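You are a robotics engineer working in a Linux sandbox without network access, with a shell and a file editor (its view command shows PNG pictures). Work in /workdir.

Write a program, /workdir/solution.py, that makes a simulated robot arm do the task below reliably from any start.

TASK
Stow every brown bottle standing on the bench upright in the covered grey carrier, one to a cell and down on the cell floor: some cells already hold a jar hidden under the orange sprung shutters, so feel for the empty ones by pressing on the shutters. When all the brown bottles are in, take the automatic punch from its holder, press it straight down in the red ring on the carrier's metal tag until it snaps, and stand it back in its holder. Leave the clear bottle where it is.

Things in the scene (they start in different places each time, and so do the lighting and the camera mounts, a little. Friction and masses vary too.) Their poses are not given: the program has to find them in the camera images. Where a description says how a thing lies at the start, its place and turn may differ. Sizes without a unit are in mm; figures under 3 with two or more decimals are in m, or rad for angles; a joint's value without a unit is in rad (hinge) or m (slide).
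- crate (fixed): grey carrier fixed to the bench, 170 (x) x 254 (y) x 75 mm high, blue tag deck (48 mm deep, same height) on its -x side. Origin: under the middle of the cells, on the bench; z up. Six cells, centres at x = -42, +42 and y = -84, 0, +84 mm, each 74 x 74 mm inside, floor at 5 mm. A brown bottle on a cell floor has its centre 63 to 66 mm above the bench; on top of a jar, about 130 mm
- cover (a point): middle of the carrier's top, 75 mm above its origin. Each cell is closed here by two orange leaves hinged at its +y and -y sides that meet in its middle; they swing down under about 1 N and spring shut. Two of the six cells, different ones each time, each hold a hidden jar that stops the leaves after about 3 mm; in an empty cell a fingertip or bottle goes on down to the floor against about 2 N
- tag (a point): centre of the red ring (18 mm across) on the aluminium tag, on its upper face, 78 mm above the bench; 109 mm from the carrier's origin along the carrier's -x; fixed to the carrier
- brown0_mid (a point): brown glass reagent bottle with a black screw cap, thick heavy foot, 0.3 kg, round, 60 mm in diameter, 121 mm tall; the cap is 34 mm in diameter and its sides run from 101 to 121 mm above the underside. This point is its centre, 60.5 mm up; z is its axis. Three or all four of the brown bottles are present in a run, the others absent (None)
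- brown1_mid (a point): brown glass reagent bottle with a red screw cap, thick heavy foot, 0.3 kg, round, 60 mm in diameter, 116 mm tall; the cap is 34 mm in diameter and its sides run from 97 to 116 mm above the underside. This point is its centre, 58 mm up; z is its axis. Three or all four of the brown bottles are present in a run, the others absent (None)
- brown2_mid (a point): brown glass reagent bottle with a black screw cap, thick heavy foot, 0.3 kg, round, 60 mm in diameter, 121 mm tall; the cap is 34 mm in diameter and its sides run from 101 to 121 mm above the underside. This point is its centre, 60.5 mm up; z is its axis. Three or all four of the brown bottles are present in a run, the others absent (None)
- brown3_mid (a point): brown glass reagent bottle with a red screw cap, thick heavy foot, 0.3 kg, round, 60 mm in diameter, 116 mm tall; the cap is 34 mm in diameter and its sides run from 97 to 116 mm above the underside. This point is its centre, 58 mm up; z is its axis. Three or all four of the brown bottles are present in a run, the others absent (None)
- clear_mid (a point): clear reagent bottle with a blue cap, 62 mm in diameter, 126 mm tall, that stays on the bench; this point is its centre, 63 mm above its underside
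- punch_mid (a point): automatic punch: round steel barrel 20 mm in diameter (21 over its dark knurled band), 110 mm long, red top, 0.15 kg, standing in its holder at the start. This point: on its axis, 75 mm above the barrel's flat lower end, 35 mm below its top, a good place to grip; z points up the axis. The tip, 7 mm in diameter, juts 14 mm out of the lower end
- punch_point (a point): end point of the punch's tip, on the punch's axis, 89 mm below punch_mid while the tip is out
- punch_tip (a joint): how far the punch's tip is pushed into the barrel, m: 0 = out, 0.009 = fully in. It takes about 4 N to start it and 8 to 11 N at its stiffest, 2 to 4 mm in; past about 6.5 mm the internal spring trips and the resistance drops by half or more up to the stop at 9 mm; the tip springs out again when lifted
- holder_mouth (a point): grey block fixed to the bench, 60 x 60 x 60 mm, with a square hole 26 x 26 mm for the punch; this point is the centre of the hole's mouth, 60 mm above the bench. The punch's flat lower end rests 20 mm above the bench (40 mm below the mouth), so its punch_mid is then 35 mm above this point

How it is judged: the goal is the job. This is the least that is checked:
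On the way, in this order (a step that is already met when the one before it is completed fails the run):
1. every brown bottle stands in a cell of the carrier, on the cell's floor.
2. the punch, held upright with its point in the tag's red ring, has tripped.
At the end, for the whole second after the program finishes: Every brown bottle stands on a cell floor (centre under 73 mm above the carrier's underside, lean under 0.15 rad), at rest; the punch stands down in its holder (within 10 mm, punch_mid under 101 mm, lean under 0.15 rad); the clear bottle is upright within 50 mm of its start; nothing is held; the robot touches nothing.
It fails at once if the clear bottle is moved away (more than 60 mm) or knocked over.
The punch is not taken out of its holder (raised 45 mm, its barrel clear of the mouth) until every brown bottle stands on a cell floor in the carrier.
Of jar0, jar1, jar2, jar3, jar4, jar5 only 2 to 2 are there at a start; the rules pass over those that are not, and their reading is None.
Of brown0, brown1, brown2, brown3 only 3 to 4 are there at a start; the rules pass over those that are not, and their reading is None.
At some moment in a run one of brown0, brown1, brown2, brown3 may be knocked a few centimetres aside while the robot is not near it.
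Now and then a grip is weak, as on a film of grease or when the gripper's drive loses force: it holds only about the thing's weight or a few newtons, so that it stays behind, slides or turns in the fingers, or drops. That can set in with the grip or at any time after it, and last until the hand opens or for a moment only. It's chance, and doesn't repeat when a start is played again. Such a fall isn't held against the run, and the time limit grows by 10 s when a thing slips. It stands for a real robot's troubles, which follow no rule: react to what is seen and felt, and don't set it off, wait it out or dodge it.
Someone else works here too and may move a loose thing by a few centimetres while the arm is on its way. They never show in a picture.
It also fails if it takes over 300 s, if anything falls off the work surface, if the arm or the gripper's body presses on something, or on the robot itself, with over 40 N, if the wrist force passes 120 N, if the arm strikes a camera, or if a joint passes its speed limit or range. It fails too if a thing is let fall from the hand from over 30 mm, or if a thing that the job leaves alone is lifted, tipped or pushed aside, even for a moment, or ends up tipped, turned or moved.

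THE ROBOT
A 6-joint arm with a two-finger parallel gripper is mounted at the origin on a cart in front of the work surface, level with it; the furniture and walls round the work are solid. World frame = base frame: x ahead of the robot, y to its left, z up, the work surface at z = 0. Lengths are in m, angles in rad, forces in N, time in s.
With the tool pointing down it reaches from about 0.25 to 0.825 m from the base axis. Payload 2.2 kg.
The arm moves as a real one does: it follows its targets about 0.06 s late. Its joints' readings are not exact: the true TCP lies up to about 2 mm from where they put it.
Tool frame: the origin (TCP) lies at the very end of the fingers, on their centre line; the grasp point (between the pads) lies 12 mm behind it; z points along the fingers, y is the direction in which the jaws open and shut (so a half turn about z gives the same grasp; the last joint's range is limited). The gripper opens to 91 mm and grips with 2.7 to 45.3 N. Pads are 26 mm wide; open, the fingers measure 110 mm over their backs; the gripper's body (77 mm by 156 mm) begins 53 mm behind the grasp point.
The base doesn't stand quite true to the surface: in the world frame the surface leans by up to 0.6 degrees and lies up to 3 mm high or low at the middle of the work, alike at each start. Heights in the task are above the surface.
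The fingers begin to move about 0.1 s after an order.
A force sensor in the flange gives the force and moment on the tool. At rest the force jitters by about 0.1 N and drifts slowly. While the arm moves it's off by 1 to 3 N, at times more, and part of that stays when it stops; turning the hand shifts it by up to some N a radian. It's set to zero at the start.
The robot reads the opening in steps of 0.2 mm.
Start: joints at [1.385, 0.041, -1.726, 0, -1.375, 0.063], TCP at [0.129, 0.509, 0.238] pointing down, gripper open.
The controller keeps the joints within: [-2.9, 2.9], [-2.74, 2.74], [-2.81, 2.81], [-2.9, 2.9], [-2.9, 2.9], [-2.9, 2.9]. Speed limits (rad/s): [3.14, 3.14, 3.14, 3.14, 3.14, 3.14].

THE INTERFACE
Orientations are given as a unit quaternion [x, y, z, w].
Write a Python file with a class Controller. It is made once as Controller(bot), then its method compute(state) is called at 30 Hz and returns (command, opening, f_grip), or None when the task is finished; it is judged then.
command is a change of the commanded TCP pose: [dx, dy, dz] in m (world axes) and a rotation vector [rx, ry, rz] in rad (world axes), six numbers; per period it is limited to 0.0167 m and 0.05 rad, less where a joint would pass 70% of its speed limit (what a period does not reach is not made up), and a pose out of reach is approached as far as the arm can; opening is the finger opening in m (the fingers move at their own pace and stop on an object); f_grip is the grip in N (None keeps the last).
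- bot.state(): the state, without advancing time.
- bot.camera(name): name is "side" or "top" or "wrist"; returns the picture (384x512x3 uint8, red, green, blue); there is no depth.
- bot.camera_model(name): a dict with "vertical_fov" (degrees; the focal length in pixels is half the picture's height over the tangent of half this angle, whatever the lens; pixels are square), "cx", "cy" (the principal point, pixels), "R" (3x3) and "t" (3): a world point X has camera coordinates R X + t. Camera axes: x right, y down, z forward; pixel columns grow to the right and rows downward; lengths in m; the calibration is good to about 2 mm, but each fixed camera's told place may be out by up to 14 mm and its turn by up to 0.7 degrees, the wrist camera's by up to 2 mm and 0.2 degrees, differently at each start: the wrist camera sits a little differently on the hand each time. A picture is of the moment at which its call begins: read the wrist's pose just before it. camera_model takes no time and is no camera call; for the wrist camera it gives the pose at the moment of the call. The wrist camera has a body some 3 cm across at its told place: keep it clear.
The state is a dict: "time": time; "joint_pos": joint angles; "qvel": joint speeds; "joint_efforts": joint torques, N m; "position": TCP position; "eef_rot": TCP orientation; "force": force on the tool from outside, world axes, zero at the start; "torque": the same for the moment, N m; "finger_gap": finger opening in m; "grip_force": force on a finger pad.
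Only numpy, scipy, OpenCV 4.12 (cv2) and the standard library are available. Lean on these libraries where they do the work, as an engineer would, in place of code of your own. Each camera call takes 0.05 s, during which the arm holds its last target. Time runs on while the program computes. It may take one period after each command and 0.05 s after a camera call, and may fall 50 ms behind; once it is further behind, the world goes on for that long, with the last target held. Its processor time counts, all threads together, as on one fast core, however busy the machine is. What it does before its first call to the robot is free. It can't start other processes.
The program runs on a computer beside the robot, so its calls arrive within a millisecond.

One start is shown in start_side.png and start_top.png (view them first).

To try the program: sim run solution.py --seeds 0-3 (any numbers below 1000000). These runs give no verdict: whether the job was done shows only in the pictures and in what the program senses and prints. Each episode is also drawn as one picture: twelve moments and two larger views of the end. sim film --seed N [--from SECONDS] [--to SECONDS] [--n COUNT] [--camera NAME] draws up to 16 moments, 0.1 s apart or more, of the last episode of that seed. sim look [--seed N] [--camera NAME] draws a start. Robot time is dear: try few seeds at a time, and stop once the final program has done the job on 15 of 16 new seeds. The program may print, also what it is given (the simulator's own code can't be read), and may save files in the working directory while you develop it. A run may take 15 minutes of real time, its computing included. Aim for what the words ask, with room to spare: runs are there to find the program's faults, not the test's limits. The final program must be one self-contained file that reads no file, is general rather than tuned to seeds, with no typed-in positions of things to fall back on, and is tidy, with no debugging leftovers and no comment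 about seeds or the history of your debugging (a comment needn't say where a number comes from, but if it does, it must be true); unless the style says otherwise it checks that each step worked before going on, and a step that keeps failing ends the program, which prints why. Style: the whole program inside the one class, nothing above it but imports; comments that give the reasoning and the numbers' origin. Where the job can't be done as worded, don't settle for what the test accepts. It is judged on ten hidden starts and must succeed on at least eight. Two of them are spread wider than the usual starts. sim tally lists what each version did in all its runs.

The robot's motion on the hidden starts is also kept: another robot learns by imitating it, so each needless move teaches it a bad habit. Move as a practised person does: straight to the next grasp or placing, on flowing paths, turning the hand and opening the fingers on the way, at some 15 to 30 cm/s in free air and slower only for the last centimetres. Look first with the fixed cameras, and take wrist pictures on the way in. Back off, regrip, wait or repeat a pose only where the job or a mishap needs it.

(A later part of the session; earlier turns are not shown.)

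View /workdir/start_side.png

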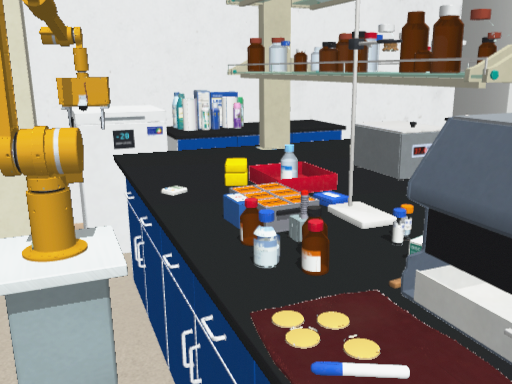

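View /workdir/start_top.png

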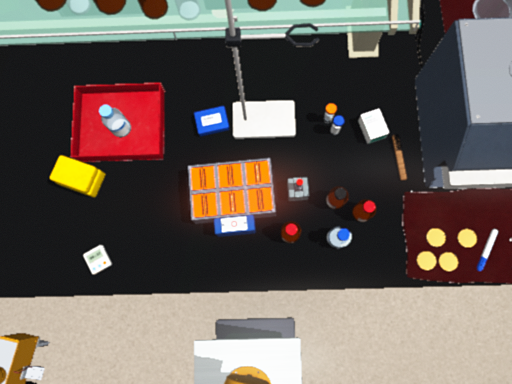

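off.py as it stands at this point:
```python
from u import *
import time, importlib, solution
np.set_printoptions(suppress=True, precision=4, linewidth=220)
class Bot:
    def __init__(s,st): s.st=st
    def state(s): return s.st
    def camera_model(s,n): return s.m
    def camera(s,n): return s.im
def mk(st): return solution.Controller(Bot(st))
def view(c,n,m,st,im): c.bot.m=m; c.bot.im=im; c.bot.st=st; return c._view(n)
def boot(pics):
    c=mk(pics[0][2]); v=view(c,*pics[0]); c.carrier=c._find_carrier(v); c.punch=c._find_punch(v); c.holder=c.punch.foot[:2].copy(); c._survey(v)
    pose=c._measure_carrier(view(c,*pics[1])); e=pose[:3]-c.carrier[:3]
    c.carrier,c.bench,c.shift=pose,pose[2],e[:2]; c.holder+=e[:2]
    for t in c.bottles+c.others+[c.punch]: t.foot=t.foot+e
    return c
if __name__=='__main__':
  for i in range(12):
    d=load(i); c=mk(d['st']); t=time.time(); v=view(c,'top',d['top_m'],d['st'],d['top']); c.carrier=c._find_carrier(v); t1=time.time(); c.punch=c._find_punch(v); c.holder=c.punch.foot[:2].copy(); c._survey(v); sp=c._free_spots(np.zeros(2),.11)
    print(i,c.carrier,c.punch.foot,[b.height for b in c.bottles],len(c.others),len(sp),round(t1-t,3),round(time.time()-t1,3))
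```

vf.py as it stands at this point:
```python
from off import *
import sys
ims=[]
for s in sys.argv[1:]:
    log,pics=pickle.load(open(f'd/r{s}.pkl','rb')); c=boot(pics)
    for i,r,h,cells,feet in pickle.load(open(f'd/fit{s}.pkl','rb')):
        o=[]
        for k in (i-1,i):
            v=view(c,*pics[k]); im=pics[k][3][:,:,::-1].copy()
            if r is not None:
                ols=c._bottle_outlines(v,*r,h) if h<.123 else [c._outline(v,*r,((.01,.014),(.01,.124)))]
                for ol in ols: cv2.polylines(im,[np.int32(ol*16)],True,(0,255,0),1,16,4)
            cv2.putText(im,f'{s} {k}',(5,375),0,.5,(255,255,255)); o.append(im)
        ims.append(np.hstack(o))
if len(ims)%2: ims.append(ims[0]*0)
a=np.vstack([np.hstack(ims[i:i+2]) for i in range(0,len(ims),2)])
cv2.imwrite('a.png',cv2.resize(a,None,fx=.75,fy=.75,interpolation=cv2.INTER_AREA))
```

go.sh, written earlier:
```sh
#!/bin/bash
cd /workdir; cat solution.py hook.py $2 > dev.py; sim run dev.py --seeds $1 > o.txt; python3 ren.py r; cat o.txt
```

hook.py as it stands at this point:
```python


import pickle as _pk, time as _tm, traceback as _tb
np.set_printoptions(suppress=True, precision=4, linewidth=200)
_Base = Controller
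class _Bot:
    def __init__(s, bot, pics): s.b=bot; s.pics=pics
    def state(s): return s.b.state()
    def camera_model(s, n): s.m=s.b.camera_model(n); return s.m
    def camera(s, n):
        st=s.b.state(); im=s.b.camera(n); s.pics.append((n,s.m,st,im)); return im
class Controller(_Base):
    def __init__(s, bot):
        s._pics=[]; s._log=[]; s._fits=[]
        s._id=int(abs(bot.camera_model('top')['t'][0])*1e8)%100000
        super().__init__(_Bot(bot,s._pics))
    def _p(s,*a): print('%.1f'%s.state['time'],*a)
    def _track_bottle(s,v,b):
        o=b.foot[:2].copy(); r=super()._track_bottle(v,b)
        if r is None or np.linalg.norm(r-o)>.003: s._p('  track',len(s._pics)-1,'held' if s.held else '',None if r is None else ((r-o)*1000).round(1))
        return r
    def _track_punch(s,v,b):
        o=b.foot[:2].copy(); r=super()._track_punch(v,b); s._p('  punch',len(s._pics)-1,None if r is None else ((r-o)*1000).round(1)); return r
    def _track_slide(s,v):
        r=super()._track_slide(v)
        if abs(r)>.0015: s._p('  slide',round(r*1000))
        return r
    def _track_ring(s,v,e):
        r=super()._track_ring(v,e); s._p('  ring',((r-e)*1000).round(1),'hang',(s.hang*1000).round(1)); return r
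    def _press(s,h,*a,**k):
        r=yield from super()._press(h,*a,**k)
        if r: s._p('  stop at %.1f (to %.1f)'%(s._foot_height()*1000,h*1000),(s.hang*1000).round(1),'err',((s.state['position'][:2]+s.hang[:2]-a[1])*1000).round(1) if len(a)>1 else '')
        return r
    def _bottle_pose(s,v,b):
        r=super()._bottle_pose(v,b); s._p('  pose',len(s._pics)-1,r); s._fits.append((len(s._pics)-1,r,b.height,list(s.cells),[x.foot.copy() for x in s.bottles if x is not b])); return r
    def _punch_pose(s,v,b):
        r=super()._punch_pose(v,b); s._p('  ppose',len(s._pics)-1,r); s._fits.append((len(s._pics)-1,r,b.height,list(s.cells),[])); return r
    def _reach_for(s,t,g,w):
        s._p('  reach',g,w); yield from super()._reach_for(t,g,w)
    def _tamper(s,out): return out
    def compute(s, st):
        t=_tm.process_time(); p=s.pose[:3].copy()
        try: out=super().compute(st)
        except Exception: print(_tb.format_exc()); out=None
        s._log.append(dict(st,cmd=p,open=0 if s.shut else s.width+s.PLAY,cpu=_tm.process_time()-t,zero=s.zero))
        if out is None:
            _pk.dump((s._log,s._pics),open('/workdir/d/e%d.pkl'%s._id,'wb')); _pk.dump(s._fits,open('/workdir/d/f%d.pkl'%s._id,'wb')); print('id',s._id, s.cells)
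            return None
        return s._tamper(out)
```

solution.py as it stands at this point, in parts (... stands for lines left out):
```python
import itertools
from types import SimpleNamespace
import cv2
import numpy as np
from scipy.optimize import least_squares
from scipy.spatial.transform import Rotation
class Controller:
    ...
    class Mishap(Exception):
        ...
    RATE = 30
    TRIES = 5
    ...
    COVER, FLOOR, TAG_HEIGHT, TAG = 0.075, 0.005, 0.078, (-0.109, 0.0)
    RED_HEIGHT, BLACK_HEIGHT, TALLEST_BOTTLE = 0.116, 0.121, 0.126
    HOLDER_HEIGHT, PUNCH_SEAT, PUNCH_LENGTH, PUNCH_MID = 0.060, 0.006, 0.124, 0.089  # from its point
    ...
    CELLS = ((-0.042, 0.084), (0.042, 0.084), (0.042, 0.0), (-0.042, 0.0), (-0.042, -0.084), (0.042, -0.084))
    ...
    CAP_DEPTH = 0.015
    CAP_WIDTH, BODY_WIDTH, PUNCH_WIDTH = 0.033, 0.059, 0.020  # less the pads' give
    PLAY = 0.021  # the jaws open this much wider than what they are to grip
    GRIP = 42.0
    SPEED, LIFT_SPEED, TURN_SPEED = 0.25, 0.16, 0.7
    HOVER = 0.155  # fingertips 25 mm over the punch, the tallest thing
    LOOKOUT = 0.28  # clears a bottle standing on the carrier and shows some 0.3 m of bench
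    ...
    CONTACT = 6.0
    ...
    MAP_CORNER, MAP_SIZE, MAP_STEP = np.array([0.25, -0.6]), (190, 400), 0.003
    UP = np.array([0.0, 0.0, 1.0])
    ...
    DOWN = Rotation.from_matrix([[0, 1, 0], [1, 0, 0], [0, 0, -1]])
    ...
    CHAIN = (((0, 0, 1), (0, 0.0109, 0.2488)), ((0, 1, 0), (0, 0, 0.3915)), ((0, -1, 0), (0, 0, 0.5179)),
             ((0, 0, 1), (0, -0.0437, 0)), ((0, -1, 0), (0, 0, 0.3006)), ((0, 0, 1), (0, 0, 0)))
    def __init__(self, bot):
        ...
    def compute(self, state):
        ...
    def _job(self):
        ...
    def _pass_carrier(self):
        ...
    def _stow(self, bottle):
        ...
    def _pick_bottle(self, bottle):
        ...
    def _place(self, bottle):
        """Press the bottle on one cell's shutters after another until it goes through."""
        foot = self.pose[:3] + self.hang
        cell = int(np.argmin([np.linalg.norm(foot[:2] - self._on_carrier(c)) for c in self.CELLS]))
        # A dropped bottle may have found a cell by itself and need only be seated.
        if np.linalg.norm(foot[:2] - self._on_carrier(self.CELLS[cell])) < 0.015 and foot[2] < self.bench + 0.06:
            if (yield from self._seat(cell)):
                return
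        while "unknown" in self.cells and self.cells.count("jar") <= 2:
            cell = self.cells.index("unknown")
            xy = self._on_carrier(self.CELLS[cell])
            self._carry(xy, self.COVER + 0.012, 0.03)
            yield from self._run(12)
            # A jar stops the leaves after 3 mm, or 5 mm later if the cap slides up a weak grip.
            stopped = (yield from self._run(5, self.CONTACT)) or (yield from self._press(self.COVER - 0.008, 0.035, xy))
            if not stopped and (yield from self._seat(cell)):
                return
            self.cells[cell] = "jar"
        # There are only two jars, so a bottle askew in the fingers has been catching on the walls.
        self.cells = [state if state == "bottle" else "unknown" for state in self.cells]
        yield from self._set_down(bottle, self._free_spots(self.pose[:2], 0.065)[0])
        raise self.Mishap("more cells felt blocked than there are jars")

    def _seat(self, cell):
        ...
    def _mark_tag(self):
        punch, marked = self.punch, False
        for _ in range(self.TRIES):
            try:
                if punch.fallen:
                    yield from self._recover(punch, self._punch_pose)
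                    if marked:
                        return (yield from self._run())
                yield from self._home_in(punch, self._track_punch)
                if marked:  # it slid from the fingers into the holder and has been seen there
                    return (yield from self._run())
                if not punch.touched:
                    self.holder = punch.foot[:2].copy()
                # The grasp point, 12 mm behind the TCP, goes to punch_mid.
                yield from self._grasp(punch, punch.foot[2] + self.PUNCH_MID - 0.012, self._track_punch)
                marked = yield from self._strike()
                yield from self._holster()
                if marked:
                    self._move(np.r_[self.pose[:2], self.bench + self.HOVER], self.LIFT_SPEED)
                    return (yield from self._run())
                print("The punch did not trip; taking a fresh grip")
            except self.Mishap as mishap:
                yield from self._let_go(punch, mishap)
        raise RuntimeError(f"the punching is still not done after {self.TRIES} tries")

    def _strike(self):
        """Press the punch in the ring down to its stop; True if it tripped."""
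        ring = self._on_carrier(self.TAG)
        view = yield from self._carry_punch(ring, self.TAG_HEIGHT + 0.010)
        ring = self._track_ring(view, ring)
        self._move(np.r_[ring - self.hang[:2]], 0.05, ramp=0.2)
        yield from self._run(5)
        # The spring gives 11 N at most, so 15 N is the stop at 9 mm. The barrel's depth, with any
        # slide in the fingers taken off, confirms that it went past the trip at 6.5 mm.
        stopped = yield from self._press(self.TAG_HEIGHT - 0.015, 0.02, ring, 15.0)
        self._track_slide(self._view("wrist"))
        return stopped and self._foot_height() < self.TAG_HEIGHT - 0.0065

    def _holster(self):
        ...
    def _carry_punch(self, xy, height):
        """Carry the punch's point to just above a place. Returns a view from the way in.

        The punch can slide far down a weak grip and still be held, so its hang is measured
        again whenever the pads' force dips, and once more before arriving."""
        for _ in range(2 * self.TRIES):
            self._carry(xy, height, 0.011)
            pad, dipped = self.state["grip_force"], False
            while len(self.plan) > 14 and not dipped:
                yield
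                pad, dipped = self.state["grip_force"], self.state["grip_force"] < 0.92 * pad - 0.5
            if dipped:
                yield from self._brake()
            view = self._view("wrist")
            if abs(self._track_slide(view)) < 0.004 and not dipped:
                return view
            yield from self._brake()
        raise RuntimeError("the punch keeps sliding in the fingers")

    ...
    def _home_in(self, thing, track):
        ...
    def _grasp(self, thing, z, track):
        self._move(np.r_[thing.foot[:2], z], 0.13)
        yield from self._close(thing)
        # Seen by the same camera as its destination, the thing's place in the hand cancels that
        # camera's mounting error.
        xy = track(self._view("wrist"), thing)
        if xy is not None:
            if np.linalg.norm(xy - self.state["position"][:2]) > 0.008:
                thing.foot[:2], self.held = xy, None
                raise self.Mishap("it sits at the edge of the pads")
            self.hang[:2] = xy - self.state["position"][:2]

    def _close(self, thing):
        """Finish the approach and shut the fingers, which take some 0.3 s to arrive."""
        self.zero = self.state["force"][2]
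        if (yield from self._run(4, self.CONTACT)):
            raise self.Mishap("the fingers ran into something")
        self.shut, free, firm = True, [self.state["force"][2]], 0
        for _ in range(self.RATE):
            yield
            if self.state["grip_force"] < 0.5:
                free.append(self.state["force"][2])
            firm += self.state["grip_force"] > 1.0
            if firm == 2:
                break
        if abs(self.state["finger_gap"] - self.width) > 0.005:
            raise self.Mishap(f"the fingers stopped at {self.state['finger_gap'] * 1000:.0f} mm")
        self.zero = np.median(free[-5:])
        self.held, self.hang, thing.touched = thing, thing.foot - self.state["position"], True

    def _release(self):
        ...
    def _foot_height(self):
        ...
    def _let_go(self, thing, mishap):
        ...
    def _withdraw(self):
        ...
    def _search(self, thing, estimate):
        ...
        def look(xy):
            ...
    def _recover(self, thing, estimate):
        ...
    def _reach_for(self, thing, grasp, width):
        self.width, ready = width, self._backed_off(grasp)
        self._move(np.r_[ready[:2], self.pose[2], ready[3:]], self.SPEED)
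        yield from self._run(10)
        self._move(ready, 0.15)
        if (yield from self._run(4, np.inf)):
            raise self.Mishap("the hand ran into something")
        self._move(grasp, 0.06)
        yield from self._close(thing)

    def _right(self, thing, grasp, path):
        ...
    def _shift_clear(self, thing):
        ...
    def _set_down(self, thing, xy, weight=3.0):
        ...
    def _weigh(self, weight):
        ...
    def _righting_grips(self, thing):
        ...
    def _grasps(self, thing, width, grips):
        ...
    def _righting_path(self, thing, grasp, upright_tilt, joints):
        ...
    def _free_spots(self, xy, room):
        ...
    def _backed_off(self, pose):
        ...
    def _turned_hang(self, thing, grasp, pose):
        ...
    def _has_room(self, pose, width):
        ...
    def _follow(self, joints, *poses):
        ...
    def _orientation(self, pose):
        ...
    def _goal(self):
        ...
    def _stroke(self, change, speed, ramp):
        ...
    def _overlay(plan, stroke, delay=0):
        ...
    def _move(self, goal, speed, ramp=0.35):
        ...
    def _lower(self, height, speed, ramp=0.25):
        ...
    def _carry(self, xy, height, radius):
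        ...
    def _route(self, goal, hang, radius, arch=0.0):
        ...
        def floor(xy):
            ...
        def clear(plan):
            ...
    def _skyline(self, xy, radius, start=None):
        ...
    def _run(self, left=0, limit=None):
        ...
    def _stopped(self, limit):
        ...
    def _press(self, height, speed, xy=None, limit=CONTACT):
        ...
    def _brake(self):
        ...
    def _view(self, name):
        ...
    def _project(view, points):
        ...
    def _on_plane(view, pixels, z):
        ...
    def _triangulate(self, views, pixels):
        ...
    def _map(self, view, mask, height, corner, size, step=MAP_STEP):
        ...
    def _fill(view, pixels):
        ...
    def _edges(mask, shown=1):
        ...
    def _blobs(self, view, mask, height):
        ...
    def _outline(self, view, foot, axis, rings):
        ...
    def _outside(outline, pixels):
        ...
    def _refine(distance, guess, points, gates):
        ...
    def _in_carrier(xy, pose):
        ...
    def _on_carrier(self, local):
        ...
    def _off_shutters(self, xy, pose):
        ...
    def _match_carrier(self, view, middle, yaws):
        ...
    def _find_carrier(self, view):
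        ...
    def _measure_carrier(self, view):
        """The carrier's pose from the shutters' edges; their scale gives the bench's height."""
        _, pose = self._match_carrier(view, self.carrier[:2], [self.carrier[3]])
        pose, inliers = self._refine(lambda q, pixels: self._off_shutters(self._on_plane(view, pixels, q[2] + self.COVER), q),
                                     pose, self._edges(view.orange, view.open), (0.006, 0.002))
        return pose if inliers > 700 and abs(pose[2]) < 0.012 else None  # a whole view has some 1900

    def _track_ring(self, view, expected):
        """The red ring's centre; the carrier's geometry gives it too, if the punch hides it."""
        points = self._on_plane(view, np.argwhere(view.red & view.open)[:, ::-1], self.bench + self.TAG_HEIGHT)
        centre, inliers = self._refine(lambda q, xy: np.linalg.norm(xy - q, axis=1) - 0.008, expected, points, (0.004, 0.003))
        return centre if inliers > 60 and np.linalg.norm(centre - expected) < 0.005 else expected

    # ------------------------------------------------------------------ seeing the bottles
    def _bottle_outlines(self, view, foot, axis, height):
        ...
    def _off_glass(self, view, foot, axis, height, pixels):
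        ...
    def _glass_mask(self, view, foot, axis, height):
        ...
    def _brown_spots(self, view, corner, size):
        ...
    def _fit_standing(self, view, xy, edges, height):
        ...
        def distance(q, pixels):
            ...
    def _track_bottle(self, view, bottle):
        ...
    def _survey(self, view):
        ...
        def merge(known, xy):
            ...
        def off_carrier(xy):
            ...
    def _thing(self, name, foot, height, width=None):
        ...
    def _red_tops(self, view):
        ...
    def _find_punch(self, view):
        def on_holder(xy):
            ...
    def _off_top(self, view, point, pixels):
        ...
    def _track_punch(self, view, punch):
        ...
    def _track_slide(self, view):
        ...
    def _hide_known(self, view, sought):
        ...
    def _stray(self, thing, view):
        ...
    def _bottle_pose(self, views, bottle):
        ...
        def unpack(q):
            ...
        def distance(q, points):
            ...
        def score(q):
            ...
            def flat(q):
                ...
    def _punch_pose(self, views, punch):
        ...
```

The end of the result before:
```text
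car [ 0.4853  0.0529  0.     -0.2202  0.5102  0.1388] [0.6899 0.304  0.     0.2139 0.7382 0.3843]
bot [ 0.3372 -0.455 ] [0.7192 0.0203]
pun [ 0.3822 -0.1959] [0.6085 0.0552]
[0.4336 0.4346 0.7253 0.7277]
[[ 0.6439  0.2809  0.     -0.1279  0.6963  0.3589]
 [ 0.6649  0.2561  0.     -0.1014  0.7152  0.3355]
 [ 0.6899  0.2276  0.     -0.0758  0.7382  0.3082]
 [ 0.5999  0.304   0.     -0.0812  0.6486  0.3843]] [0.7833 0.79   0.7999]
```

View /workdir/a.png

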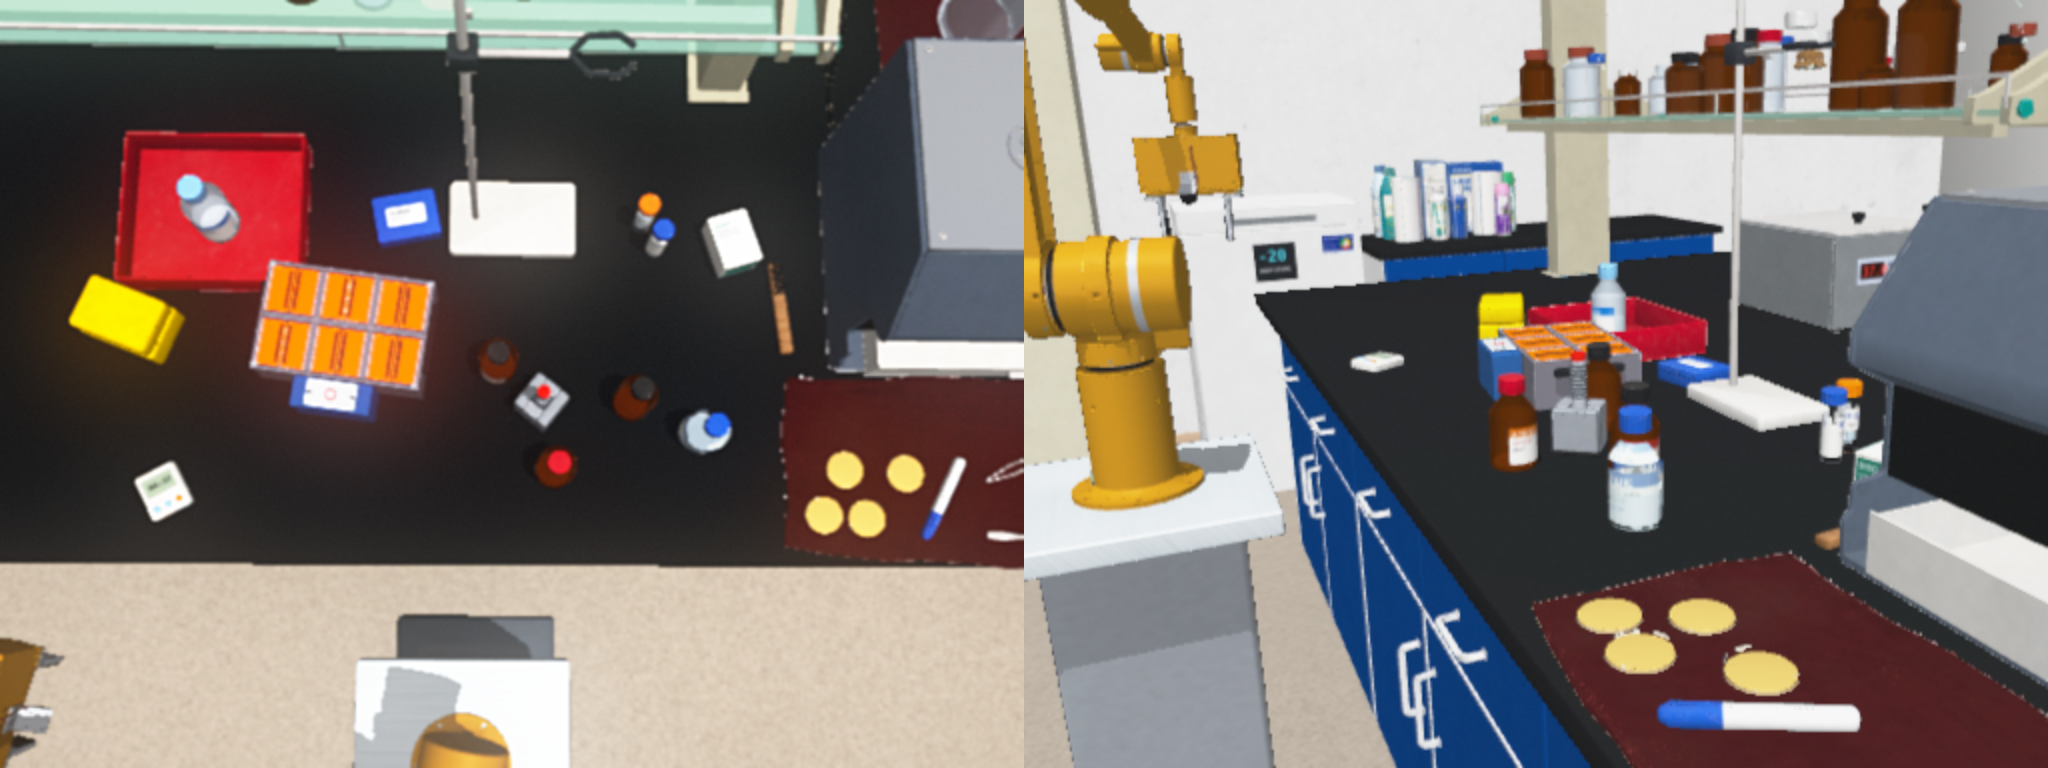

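```bash
cd /workdir && python3 - <<'E'
from off import *
d=load(58); ms=[d['top_m'],d['side_m']]
print('water cap',tri(ms,[(94.5,94),((1608-1024)/2,133)]))
print('rod base',tri(ms,[(237.5,108),((1733-1024)/2,192)]), 'clamp',tri(ms,[(231,25),((1737-1024)/2,27)]))
print('ring',tri(ms,[(302,38),((1815-1024)/2,23)]))
log,pics=pickle.load(open('d/r58.pkl','rb'))
for l in log:
    if np.linalg.norm(l['position'][:2])>.74 and l['position'][2]>.195: print(l['position'],l['joint_pos']);break
E
```

```text
water cap [0.8251 0.3919 0.1533]
rod base [ 0.8407 -0.0145  0.0249] clamp [ 0.8402 -0.0107  0.4999]
ring [ 0.8334 -0.1726  0.492 ]
[0.6911 0.2649 0.1978] [ 0.4094  0.6124 -1.0953  0.0025 -1.4293 -1.1594]
```

```bash
cd /workdir && awk 'length>120{print NR": "$0}' solution.py
```

```text
398:                     yield from self._reach_for(thing, np.r_[thing.foot + (thing.height - self.CAP_DEPTH) * self.UP, 0, 0], thing.width)
442:             width, weight, grips = self.PUNCH_WIDTH, 1.5, itertools.product((0, -0.3, -0.55, -0.8, 0.3), (0.07, 0.05, 0.03))
520:         for place, yaw in itertools.product(places, sorted(np.arange(-5, 2) * np.pi / 4, key=lambda yaw: abs(yaw - grasp[3]))):
555:         body = list(itertools.product((-0.039, 0, 0.039), np.linspace(-0.078, 0.078, 7), (-0.062, -0.085, -0.11, -0.135)))
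599:         weights = np.convolve(np.ones(max(1, int(np.ceil(seconds * self.RATE)))), np.hanning(int(ramp * self.RATE) + 2)[1:-1])
649:         self.plan = self._overlay(plan, down, next((d for d in delays if clear(self._overlay(plan, down, d))), len(plan)))
752:             corners = [np.r_[self._on_carrier((x, y)), self.bench + self.COVER] for x in (-0.09, 0.09) for y in (-0.132, 0.132)]
761:                           ((0.012, -0.001, -0.002), (0.012, 0.008, -0.002), (0.016, -0.001, 0.058), (0.016, 0.024, 0.058))]
778:         return least_squares(lambda point: np.ravel([self._project(v, point)[0] - p for v, p in zip(views, pixels)]), guess).x
783:         return cv2.warpPerspective(mask.astype(np.float32), view.matrix @ plane, size, flags=cv2.INTER_LINEAR | cv2.WARP_INVERSE_MAP)
869:         density = cv2.blur(self._map(view, view.orange, self.COVER, corner, (65, 120), step), (21, 21), borderType=cv2.BORDER_CONSTANT)
870:         score, pose = self._match_carrier(view, corner + step * np.array(cv2.minMaxLoc(density)[3]), np.arange(-1.56, 1.6, 0.12))
884:         pose, inliers = self._refine(lambda q, pixels: self._off_shutters(self._on_plane(view, pixels, q[2] + self.COVER), q),
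891:         centre, inliers = self._refine(lambda q, xy: np.linalg.norm(xy - q, axis=1) - 0.008, expected, points, (0.004, 0.003))
956:             near = [thing for thing in known if np.linalg.norm(thing.foot[:2] - xy) < 0.07 and not any(thing is t for t in seen)]
988:         return [xy for xy, area in self._blobs(view, view.red, self.PUNCH_SEAT + self.PUNCH_LENGTH) if 2e-4 < area < 6.5e-4]
998:         return self._thing("punch", np.r_[max(tops, key=on_holder), self.PUNCH_SEAT], self.PUNCH_LENGTH, self.PUNCH_WIDTH)
1009:         return xy if inliers > 60 and np.linalg.norm(xy - punch.foot[:2]) < (0.006 if punch.touched else 0.025) else None
1014:         votes = [np.sum(np.abs(self._off_top(view, view.tcp + self.hang + [0, 0, slide], edges)) < 2) for slide in slides]
1023:         feet = [np.r_[self._on_carrier(cell), self.bench + self.FLOOR] for cell, state in zip(self.CELLS, self.cells) if state == "bottle"]
1027:             rings = ((0.04, 0.07), (0.036, 0.08), (0.021, 0.124)) if stowed else ((0.036, 0.0), (0.036, 0.08), (0.023, 0.124))
1064:             rewards.append((np.select([view.brown > 0, hull > view.black, view.steel > view.black], [1, 0.5, 0], -1) * view.open,
1077:                 parts += [np.maximum(self._outside(body, on_glass), -self._outside(cap, on_glass)), self._outside(cap, on_cap)]
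1083:                 body, cap = (self._fill(view, outline) > 0 for outline in self._bottle_outlines(view, *unpack(q), bottle.height))
1088:         starts = [np.r_[centre, lean * np.cos(turn), lean * np.sin(turn)] for lean, count in ((0, 1), (0.7, 8), (1.4, 10))
1097:             best = flat(self._refine(lambda q, points: distance(flat(q), points), np.r_[best[:2], np.arctan2(best[4], best[3])], edges, (6.0,))[0])
1105:         top = self._triangulate(views, [self._project(view, np.r_[xy, self.bench + 0.04])[0] for view, xy in zip(views, tops)])
1110:         leans, turns = (a.ravel() for a in np.meshgrid([np.pi / 2] if flat else np.arange(0, 1.9, 0.04), np.arange(0, 2 * np.pi, 0.02)))
1118:             for along, (side, weight) in itertools.product(np.linspace(0.015, 0.1, 10), ((-0.013, -1), (-0.007, 1), (0, 1), (0.007, 1), (0.013, -1))):
```

```bash
cd /workdir && cp solution.py v3.py && python3 - <<'E'
L=open('solution.py').read().split('\n')
N={
398:'''                    grasp = np.r_[thing.foot + (thing.height - self.CAP_DEPTH) * self.UP, 0, 0]
                    yield from self._reach_for(thing, grasp, thing.width)''',
442:'''            width, weight = self.PUNCH_WIDTH, 1.5
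            grips = itertools.product((0, -0.3, -0.55, -0.8, 0.3), (0.07, 0.05, 0.03))''',
520:'''        yaws = sorted(np.arange(-5, 2) * np.pi / 4, key=lambda yaw: abs(yaw - grasp[3]))
        for place, yaw in itertools.product(places, yaws):''',
555:'''        body = list(itertools.product((-0.039, 0, 0.039), np.linspace(-0.078, 0.078, 7),
                                      (-0.062, -0.085, -0.11, -0.135)))''',
599:'''        easing = np.hanning(int(ramp * self.RATE) + 2)[1:-1]
        weights = np.convolve(np.ones(max(1, int(np.ceil(seconds * self.RATE)))), easing)''',
649:'''        delay = next((d for d in delays if clear(self._overlay(plan, down, d))), len(plan))
        self.plan = self._overlay(plan, down, delay)''',
752:'''            corners = [np.r_[self._on_carrier((x, y)), self.bench + self.COVER]
                       for x in (-0.09, 0.09) for y in (-0.132, 0.132)]''',
761:'''                          ((0.012, -0.001, -0.002), (0.012, 0.008, -0.002),
                           (0.016, -0.001, 0.058), (0.016, 0.024, 0.058))]''',
778:'''        return least_squares(lambda point: np.ravel([self._project(view, point)[0] - pixel
                                                     for view, pixel in zip(views, pixels)]), guess).x''',
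783:'''        return cv2.warpPerspective(mask.astype(np.float32), view.matrix @ plane, size,
                                   flags=cv2.INTER_LINEAR | cv2.WARP_INVERSE_MAP)''',
869:'''        orange = self._map(view, view.orange, self.COVER, corner, (65, 120), step)
        densest = cv2.minMaxLoc(cv2.blur(orange, (21, 21), borderType=cv2.BORDER_CONSTANT))[3]''',
870:'''        score, pose = self._match_carrier(view, corner + step * np.array(densest), np.arange(-1.56, 1.6, 0.12))''',
884:'''        pose, inliers = self._refine(
            lambda q, pixels: self._off_shutters(self._on_plane(view, pixels, q[2] + self.COVER), q),''',
885:'''            pose, self._edges(view.orange, view.open), (0.006, 0.002))''',
891:'''        centre, inliers = self._refine(lambda q, xy: np.linalg.norm(xy - q, axis=1) - 0.008,
                                       expected, points, (0.004, 0.003))''',
956:'''            near = [thing for thing in known
                    if np.linalg.norm(thing.foot[:2] - xy) < 0.07 and not any(thing is t for t in seen)]''',
988:'''        patches = self._blobs(view, view.red, self.PUNCH_SEAT + self.PUNCH_LENGTH)
        return [xy for xy, area in patches if 2e-4 < area < 6.5e-4]''',
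998:'''        point = np.r_[max(tops, key=on_holder), self.PUNCH_SEAT]
        return self._thing("punch", point, self.PUNCH_LENGTH, self.PUNCH_WIDTH)''',
1009:'''        doubt = 0.006 if punch.touched else 0.025  # once gripped, it is known better than from the top
        return xy if inliers > 60 and np.linalg.norm(xy - punch.foot[:2]) < doubt else None''',
1014:'''        votes = [np.sum(np.abs(self._off_top(view, view.tcp + self.hang + [0, 0, slide], edges)) < 2)
                 for slide in slides]''',
1023:'''        feet = [np.r_[self._on_carrier(cell), self.bench + self.FLOOR]
                for cell, state in zip(self.CELLS, self.cells) if state == "bottle"]''',
1027:'''            rings = (((0.04, 0.07), (0.036, 0.08), (0.021, 0.124)) if stowed
                     else ((0.036, 0.0), (0.036, 0.08), (0.023, 0.124)))''',
1064:'''            worth = np.select([view.brown > 0, hull > view.black, view.steel > view.black], [1, 0.5, 0], -1)
            rewards.append((worth * view.open, np.where(cap, 1.5 if red else 0.5, -1) * view.open))''',
1065:None,
1077:'''                parts += [np.maximum(self._outside(body, on_glass), -self._outside(cap, on_glass)),
                          self._outside(cap, on_cap)]''',
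1083:'''                outlines = self._bottle_outlines(view, *unpack(q), bottle.height)
                body, cap = (self._fill(view, outline) > 0 for outline in outlines)''',
1088:'''        starts = [np.r_[centre, lean * np.cos(turn), lean * np.sin(turn)]
                  for lean, count in ((0, 1), (0.7, 8), (1.4, 10)) for turn in np.arange(count) * 2 * np.pi / count]''',
1089:None,
1097:'''            guess = np.r_[best[:2], np.arctan2(best[4], best[3])]
            best = flat(self._refine(lambda q, points: distance(flat(q), points), guess, edges, (6.0,))[0])''',
1105:'''        pixels = [self._project(view, np.r_[xy, self.bench + 0.04])[0] for view, xy in zip(views, tops)]
        top = self._triangulate(views, pixels)''',
1110:'''        leans = [np.pi / 2] if flat else np.arange(0, 1.9, 0.04)
        leans, turns = (a.ravel() for a in np.meshgrid(leans, np.arange(0, 2 * np.pi, 0.02)))''',
1118:'''            profile = ((-0.013, -1), (-0.007, 1), (0, 1), (0.007, 1), (0.013, -1))
            for along, (side, weight) in itertools.product(np.linspace(0.015, 0.1, 10), profile):''',
}
for k in (885,1065,1089): print(L[k-1])
out=[N.get(i+1,l) for i,l in enumerate(L)]
open('solution.py','w').write('\n'.join(l for l in out if l is not None))
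E
awk 'length>120' solution.py; python3 -m pyflakes solution.py 2>&1 | head -5; python3 off.py | head -3; python3 vf.py 24 && ./go.sh 31,32,38,47
```

```text
                                     pose, self._edges(view.orange, view.open), (0.006, 0.002))
                            np.where(cap, 1.5 if red else 0.5, -1) * view.open))
                  for turn in np.arange(count) * 2 * np.pi / count]
0 [ 0.6772  0.1476  0.     -0.2202] [ 0.6085 -0.0731  0.006 ] [0.121, 0.116, 0.116, 0.121] 3 20 0.194 0.189
1 [0.4853 0.2913 0.     0.1956] [ 0.405 -0.074  0.006] [0.121, 0.116, 0.121, 0.116] 3 2 0.22 0.219
2 [ 0.5377  0.2023  0.     -0.1834] [ 0.4548 -0.1685  0.006 ] [0.121, 0.121, 0.116, 0.116] 3 1 0.227 0.16
Traceback (most recent call last):
  File "/workdir/vf.py", line 16, in <module>
    a=np.vstack([np.hstack(ims[i:i+2]) for i in range(0,len(ims),2)])
ValueError: need at least one array to concatenate
```

```bash
cd /workdir && ./go.sh 31,32,38,47
```

```text
seed 31: ran (50.98 s, 0.15 s of it while the program computed)
  peaks (forces smoothed over 0.04 s; joint_speed as a share of its limit): {'wrist_N': 15.72, 'joint_speed': 0.26}; upsets: ['brown0 was moved 18 mm at 3.4 s', 'brown3 knocked at 39.3 s']
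  printed:
    3.7   track 2  [-0.3 22.2]
    5.4 s, bottle: it slipped out of the fingers
    10.4   stop at 4.5 (to -7.0) [   2.6   -1.8 -106.1] err 
    12.9   track 9  [1.5 4.1]
    13.2   track 10  [2. 4.]
    18.9   stop at 4.0 (to -7.0) [   1.9   -0.6 -100.8] err 
    22.1   track 13  [1.9 5.7]
    22.4   track 14  [2.4 5.2]
    26.7   stop at 71.3 (to 67.0) [   1.4   -0.6 -106.2] err [ 0.3 -0.8]
    29.1   stop at 3.5 (to -7.0) [   1.4   -0.6 -106.2] err 
    32.2   track 17  [3.4 6. ]
    32.4   track 18  [4.2 5.9]
    37.7   stop at 3.3 (to -7.0) [   1.1   -0.6 -101.1] err 
    39.7   punch 21 [4.2 3. ]
    40.0   punch 22 [4.3 3. ]
    41.1   punch 23 [ 2.5 -0.3]
    43.2   ring [1.2 0.4] hang [  2.8  -1.  -76.7]
    45.0   stop at 67.3 (to 63.0) [  2.8  -1.  -76.7] err [ 0.3 -0.7]
    48.7   stop at 5.8 (to 2.0) [  2.8  -1.  -76.7] err 
    Done: 4 bottles stowed, tag marked, punch back in its holder
    id 26504 ['bottle', 'bottle', 'jar', 'bottle', 'bottle', 'unknown']
seed 32: ran (50.8 s, 0.13 s of it while the program computed)
  peaks (forces smoothed over 0.04 s; joint_speed as a share of its limit): {'wrist_N': 16.53, 'joint_speed': 0.22}; upsets: ['brown3 knocked at 31.3 s']
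  printed:
    4.2   track 2  [-1.2  4.2]
    4.4   track 3  [-0.7  5. ]
    5.8 s, bottle: it slipped out of the fingers
    6.1   track 5  [-2.3  4.1]
    6.3   track 6  [-2.2  4.3]
    10.7   stop at 71.7 (to 67.0) [   0.7   -0.9 -106.2] err [-0.2 -1. ]
    12.1   stop at 71.7 (to 67.0) [   0.7   -0.9 -106.2] err [ 0.2 -0.7]
    14.6   stop at 4.2 (to -7.0) [   0.7   -0.9 -106.2] err 
    16.9   track 9  [-2.5  5.1]
    17.2   track 10  [-2.1  5.6]
    22.2   stop at 4.2 (to -7.0) [   1.     2.1 -106. ] err 
    25.0   track 13  [0.1 5.9]
    25.3   track 14  [0.7 6.1]
    30.3   stop at 4.1 (to -7.0) [   0.6    1.3 -101. ] err 
    33.4   track 17  [0.2 5.5]
    33.6   track 18  [1.1 5.9]
    39.4   stop at 7.6 (to -7.0) [   0.4    0.8 -101. ] err 
    40.6   punch 21 [-1.5  3.1]
    40.9   punch 22 [-0.4  4.5]
    42.1   punch 23 [0.5 1.9]
    43.7   ring [0. 0.] hang [  0.9   1.4 -76.8]
    45.4   stop at 67.9 (to 63.0) [  0.9   1.4 -76.8] err [ 0.9 -0.2]
    48.5   stop at 5.9 (to 2.0) [  0.9   1.4 -76.8] err 
    Done: 4 bottles stowed, tag marked, punch back in its holder
    id 31271 ['jar', 'jar', 'bottle', 'bottle', 'bottle', 'bottle']
seed 38: ran (43.28 s, 0.17 s of it while the program computed)
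  peaks (forces smoothed over 0.04 s; joint_speed as a share of its limit): {'wrist_N': 20.1, 'joint_speed': 0.22}; upsets: ['brown0 was moved 34 mm at 16.9 s']
  printed:
    3.7   track 3  [2.  2.3]
    8.3   stop at 4.6 (to -7.0) [   1.5   -0.  -101.2] err 
    10.3   track 6  [-0.3  3.5]
    15.1   stop at 4.4 (to -7.0) [   1.3    0.9 -106.2] err 
    17.2   track 10  [0.7 3.2]
    17.4   track 11  [1.3 3. ]
    20.7   stop at 72.5 (to 67.0) [   0.8   -0.6 -100.8] err [ 0.1 -0.2]
    22.1   stop at 72.4 (to 67.0) [   0.8   -0.6 -100.8] err [-0.2  0.5]
    24.5   stop at 4.4 (to -7.0) [   0.8   -0.6 -100.8] err 
    26.4   track 14  [1.2 4.3]
    26.6   track 15  [1.8 4.2]
    31.2   stop at 4.0 (to -7.0) [   0.8   -0.3 -106.1] err 
    32.7   punch 18 [3.  2.8]
    32.9   punch 19 [3.4 2.7]
    34.1   punch 20 [ 1.5 -0.3]
    36.0   ring [1.3 0.9] hang [  1.7  -0.7 -76.9]
    37.6   stop at 67.6 (to 63.0) [  1.7  -0.7 -76.9] err [ 0.5 -0.4]
    41.0   stop at 5.9 (to 2.0) [  1.7  -0.7 -76.9] err 
    Done: 4 bottles stowed, tag marked, punch back in its holder
    id 59331 ['bottle', 'bottle', 'jar', 'jar', 'bottle', 'bottle']
seed 47: ran (42.11 s, 0.12 s of it while the program computed)
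  peaks (forces smoothed over 0.04 s; joint_speed as a share of its limit): {'wrist_N': 17.34, 'joint_speed': 0.2}
  printed:
    4.1   track 2  [-1.8  6.7]
    4.4   track 3  [-1.4  6.8]
    9.8   stop at 4.2 (to -7.0) [   1.1    1.  -100.8] err 
    12.7   track 6  [-2.5  5.9]
    12.9   track 7  [-1.7  6.9]
    18.8   stop at 3.8 (to -7.0) [   0.6    0.5 -106. ] err 
    22.7   track 10  [-0.7  7.8]
    23.0   track 11  [-0.6  7.5]
    29.1   stop at 3.0 (to -7.0) [   0.6    0.7 -106.1] err 
    31.1   punch 14 [-1.2  2.4]
    31.3   punch 15 [-0.5  3.6]
    32.5   punch 16 [0.9 2.8]
    34.5   ring [0. 0.] hang [  1.4   2.5 -76.7]
    36.2   stop at 67.6 (to 63.0) [  1.4   2.5 -76.7] err [ 0.6 -0.5]
    39.8   stop at 5.9 (to 2.0) [  1.4   2.5 -76.7] err 
    Done: 3 bottles stowed, tag marked, punch back in its holder
    id 90711 ['bottle', 'bottle', 'bottle', 'unknown', 'unknown', 'unknown']
seed 31 drawn, picture: /workdir/pics/film_127_31.png
seed 32 drawn, picture: /workdir/pics/film_127_32.png
seed 38 drawn, picture: /workdir/pics/film_127_38.png
seed 47 drawn, picture: /workdir/pics/film_127_47.png
4 run
```

```bash
cd /workdir && python3 - <<'E'
from off import *
o=[]
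for s,k,h in ((47,17,[1.4,2.5,-76.7]),(32,24,[.9,1.4,-76.8]),(38,21,[1.7,-.7,-76.9])):
    log,pics=pickle.load(open(f'd/r{s}.pkl','rb')); c=boot(pics); r=[]
    for j in (k,k+1):
        v=view(c,*pics[j]); im=pics[j][3][:,:,::-1].copy(); p=c._project(v,np.r_[c._on_carrier(c.TAG),c.bench+.078])[0]
        a=cv2.resize(cv2.getRectSubPix(im,(120,120),tuple(map(float,p))),None,fx=4,fy=4,interpolation=cv2.INTER_CUBIC); cv2.drawMarker(a,(240,240),(0,255,0),0,8); r.append(a)
    o.append(np.vstack(r))
cv2.imwrite('a.png',np.hstack(o))
E
```

View /workdir/a.png

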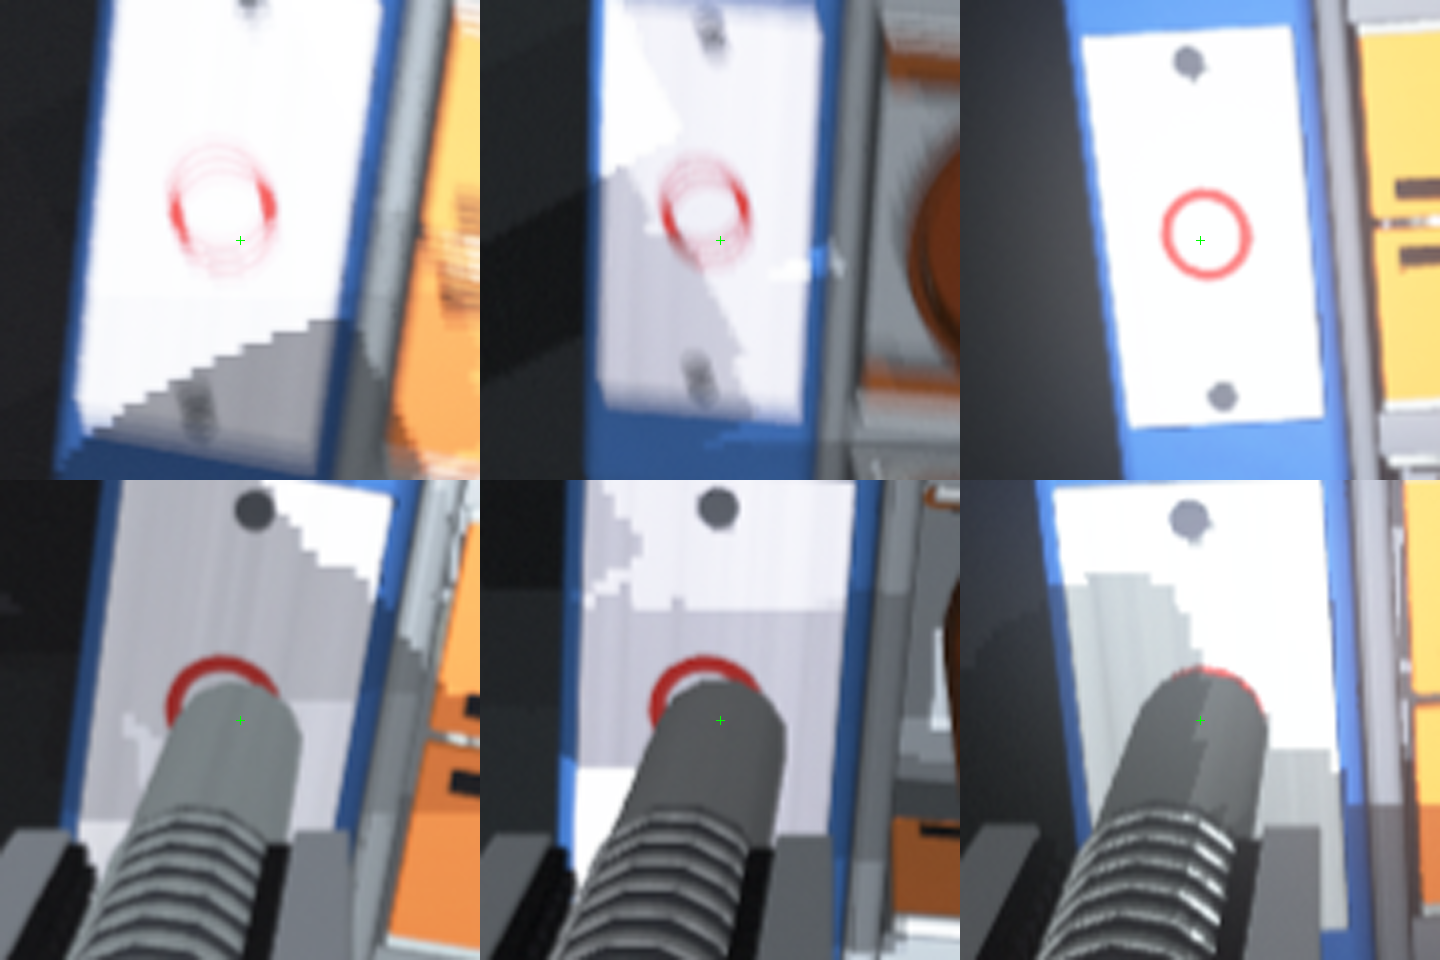

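```bash
cd /workdir && python3 - <<'E'
s=open('solution.py').read()
def rep(a,b):
    global s
    assert s.count(a)==1,a
    s=s.replace(a,b)
rep('''            yield from self._run(12)
            # A jar stops the leaves after 3 mm, or 5 mm later if the cap slides up a weak grip.
            stopped = (yield from self._run(5, self.CONTACT)) or (yield from self._press(self.COVER - 0.008, 0.035, xy))
            if not stopped and (yield from self._seat(cell)):
''','''            yield from self._run(12)
            first = set(self.cells) == {"unknown"}
            stopped = yield from self._run(1 if first else 5, self.CONTACT)
            if first and not stopped:
                # Motion blur can put the carrier 4 mm off as seen in passing; now the hand is slow.
                self._track_carrier(self._view("wrist"))
                xy = self._on_carrier(self.CELLS[cell])
                self._move(xy - self.hang[:2], 0.05, ramp=0.2)
            # A jar stops the leaves after 3 mm, or 5 mm later if the cap slides up a weak grip.
            stopped = stopped or (yield from self._press(self.COVER - 0.008, 0.035, xy))
            if not stopped and (yield from self._seat(cell)):
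''')
rep('''    def _track_ring(self, view, expected):
''','''    def _track_carrier(self, view):
        """Correct the carrier's place from the few shutters that show beside the held bottle."""
        for outline in self._bottle_outlines(view, view.tcp + self.hang, self.UP, self.held.height):
            view.open &= 1 - cv2.dilate(self._fill(view, outline), np.ones((15, 15)))
        edges = self._on_plane(view, self._edges(view.orange, view.open), self.bench + self.COVER)
        xy, inliers = self._refine(lambda q, points: self._off_shutters(points, np.r_[q, self.carrier[2:]]),
                                   self.carrier[:2], edges, (0.006, 0.002))
        if inliers > 300:  # one whole square has some 400
            self.carrier[:2] = xy

    def _track_ring(self, view, expected):
''')
rep('''        view = yield from self._carry_punch(ring, self.TAG_HEIGHT + 0.010)
        ring = self._track_ring(view, ring)
        self._move(np.r_[ring - self.hang[:2]], 0.05, ramp=0.2)
        yield from self._run(5)
''','''        yield from self._carry_punch(ring, self.TAG_HEIGHT + 0.010)
        yield from self._run(2)  # slow enough for a sharp picture
        ring = self._track_ring(self._view("wrist"), ring)
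        self._move(ring - self.hang[:2], 0.05, ramp=0.2)
''')
rep('''to just above a place. Returns a view from the way in.
''','''to just above a place.
''')
rep('''            view = self._view("wrist")
            if abs(self._track_slide(view)) < 0.004 and not dipped:
                return view
''','''            if abs(self._track_slide(self._view("wrist"))) < 0.004 and not dipped:
                return
''')
rep('''                if not punch.touched:
                    self.holder = punch.foot[:2].copy()
''','')
rep('''        self._move(np.r_[thing.foot[:2], z], 0.13)
        yield from self._close(thing)
''','''        yield from self._slip_over(np.r_[thing.foot[:2], z], 0.13)
        if thing is self.punch and not thing.touched:
            # Seen without blur, and before the fingers shift it, the punch marks the hole's centre.
            xy = track(self._view("wrist"), thing)
            self.holder = thing.foot[:2].copy() if xy is None else xy
        yield from self._close(thing)
''')
rep('''    def _close(self, thing):
        """Finish the approach and shut the fingers, which take some 0.3 s to arrive."""
        self.zero = self.state["force"][2]
        if (yield from self._run(4, self.CONTACT)):
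            raise self.Mishap("the fingers ran into something")
''','''    def _slip_over(self, grasp, speed):
        """The last stretch to a grasp. It returns early, as the fingers take some 0.3 s to shut."""
        self._move(grasp, speed)
        self.zero = self.state["force"][2]
        if (yield from self._run(4, self.CONTACT)):
            raise self.Mishap("the fingers ran into something")

    def _close(self, thing):
''')
rep('''        self._move(grasp, 0.06)
        yield from self._close(thing)
''','''        yield from self._slip_over(grasp, 0.06)
        yield from self._close(thing)
''')
rep('''"""The red ring's centre; the carrier's geometry gives it too, if the punch hides it."""''','''"""The red ring's centre; the carrier's geometry gives it too, if the punch hides too much."""''')
open('solution.py','w').write(s)
h=open('hook.py').read()
h=h.replace("    def _tamper(","""    def _refine(s,*a):
        r=_Base._refine(*a); s._inl=r[1]; return r
    def _track_carrier(s,v):
        o=s.carrier.copy(); super()._track_carrier(v); s._p('  carrier',len(s._pics)-1,((s.carrier-o)[:2]*1000).round(1),s._inl)
    def _tamper(""",1).replace("s._p('  ring',","s._p('  ring',len(s._pics)-1,s._inl,")
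open('hook.py','w').write(h)
E
./go.sh 32,47,61,21 | grep -v "  track\|stop at [3-4]\."
```

```text
seed 32: ran (51.2 s, 0.05 s of it while the program computed)
  peaks (forces smoothed over 0.04 s; joint_speed as a share of its limit): {'wrist_N': 19.15, 'joint_speed': 0.22}; upsets: ['brown3 knocked at 31.4 s']
  printed:
    5.8 s, bottle: it slipped out of the fingers
    10.2   carrier 8 [-3.   2.8] 828
    10.8   stop at 72.0 (to 67.0) [   0.9   -0.5 -106.1] err [-0.7 -0.5]
    12.2   stop at 71.8 (to 67.0) [   0.9   -0.5 -106.1] err [ 0.4 -1.1]
    40.9   punch 22 [-1.6  3.2]
    41.1   punch 23 [-0.4  4.4]
    41.9   punch 24 [1.5 2.5]
    42.3   punch 25 [1.3 2. ]
    44.4   ring 27 116 [ 0.6 -1.5] hang [  1.1   1.8 -76.8]
    45.8   stop at 68.9 (to 63.0) [  1.1   1.8 -76.8] err [ 1.  -0.2]
    48.9   stop at 5.9 (to 2.0) [  1.1   1.8 -77.8] err 
    Done: 4 bottles stowed, tag marked, punch back in its holder
    id 31271 ['jar', 'jar', 'bottle', 'bottle', 'bottle', 'bottle']
seed 47: ran (42.2 s, 0.07 s of it while the program computed)
  peaks (forces smoothed over 0.04 s; joint_speed as a share of its limit): {'wrist_N': 17.44, 'joint_speed': 0.2}
  printed:
    8.2   carrier 5 [-3.4  2.2] 797
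    18.8   stop at 9.3 (to -7.0) [   0.5    0.7 -106.1] err 
    30.9   punch 15 [-1.3  2.3]
    31.2   punch 16 [-0.6  3.6]
    32.0   punch 17 [0.4 3.1]
    32.4   punch 18 [1.5 2.8]
    34.9   ring 20 138 [ 0.5 -0.3] hang [  1.3   2.4 -77.6]
    36.3   stop at 67.6 (to 63.0) [  1.3   2.4 -77.6] err [ 0.5 -0.5]
    39.9   stop at 5.9 (to 2.0) [  1.3   2.4 -77.6] err 
    Done: 3 bottles stowed, tag marked, punch back in its holder
    id 90711 ['bottle', 'bottle', 'bottle', 'unknown', 'unknown', 'unknown']
seed 61: ran (49.21 s, 0.07 s of it while the program computed)
  peaks (forces smoothed over 0.04 s; joint_speed as a share of its limit): {'wrist_N': 16.34, 'joint_speed': 0.22}; upsets: ['brown0 was moved 24 mm at 4.0 s']
  printed:
    7.4   carrier 5 [0.2 0.4] 1011
    24.7   stop at 71.8 (to 67.0) [   0.9    0.1 -100.9] err [ 0.7 -0.5]
    35.5   stop at 71.0 (to 67.0) [   0.5   -1.1 -106.6] err [-0.5 -0.5]
    39.1   punch 19 [4.1 1.9]
    39.4   punch 20 [4.6 2.1]
    40.2   punch 21 [ 0.1 -0.2]
    40.6   punch 22 [ 0.4 -0.2]
    42.5   ring 24 133 [ 0.3 -0.7] hang [  0.2  -0.1 -77.7]
    43.9   stop at 68.0 (to 63.0) [  0.2  -0.1 -77.7] err [ 0.8 -0.2]
    46.9   stop at 5.9 (to 2.0) [  0.2  -0.1 -77.7] err 
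    Done: 4 bottles stowed, tag marked, punch back in its holder
    id 89396 ['bottle', 'bottle', 'jar', 'bottle', 'jar', 'bottle']
seed 21: ran (47.2 s, 0.08 s of it while the program computed)
  peaks (forces smoothed over 0.04 s; joint_speed as a share of its limit): {'wrist_N': 19.62, 'joint_speed': 0.2}; upsets: ['brown0 knocked at 45.5 s']
  printed:
    7.0   carrier 5 [0.  0.5] 794
    15.7   stop at 6.5 (to -7.0) [   1.9    0.3 -105.9] err 
    26.9 s, bottle: it slipped out of the fingers
    31.6   stop at 71.7 (to 67.0) [  -0.1   -0.4 -106.4] err [-0.2  0.5]
    33.0   stop at 71.8 (to 67.0) [  -0.1   -0.4 -106.4] err [-0.1  0.1]
    36.7   punch 22 [2.8 5.8]
    36.9   punch 23 [3.  5.8]
    37.7   punch 24 [ 0.1 -0.2]
    38.1   punch 25 [ 1.6 -0.2]
    40.3   ring 27 148 [ 0.4 -1.2] hang [  1.4  -0.7 -77.6]
    41.7   stop at 67.7 (to 63.0) [  1.4  -0.7 -77.6] err [ 1.2 -0. ]
    44.9   stop at 5.9 (to 2.0) [  1.4  -0.7 -77.6] err 
    Done: 4 bottles stowed, tag marked, punch back in its holder
    id 91939 ['bottle', 'bottle', 'bottle', 'jar', 'jar', 'bottle']
seed 21 drawn, picture: /workdir/pics/film_131_21.png
seed 32 drawn, picture: /workdir/pics/film_131_32.png
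seed 47 drawn, picture: /workdir/pics/film_131_47.png
seed 61 drawn, picture: /workdir/pics/film_131_61.png
4 run
```

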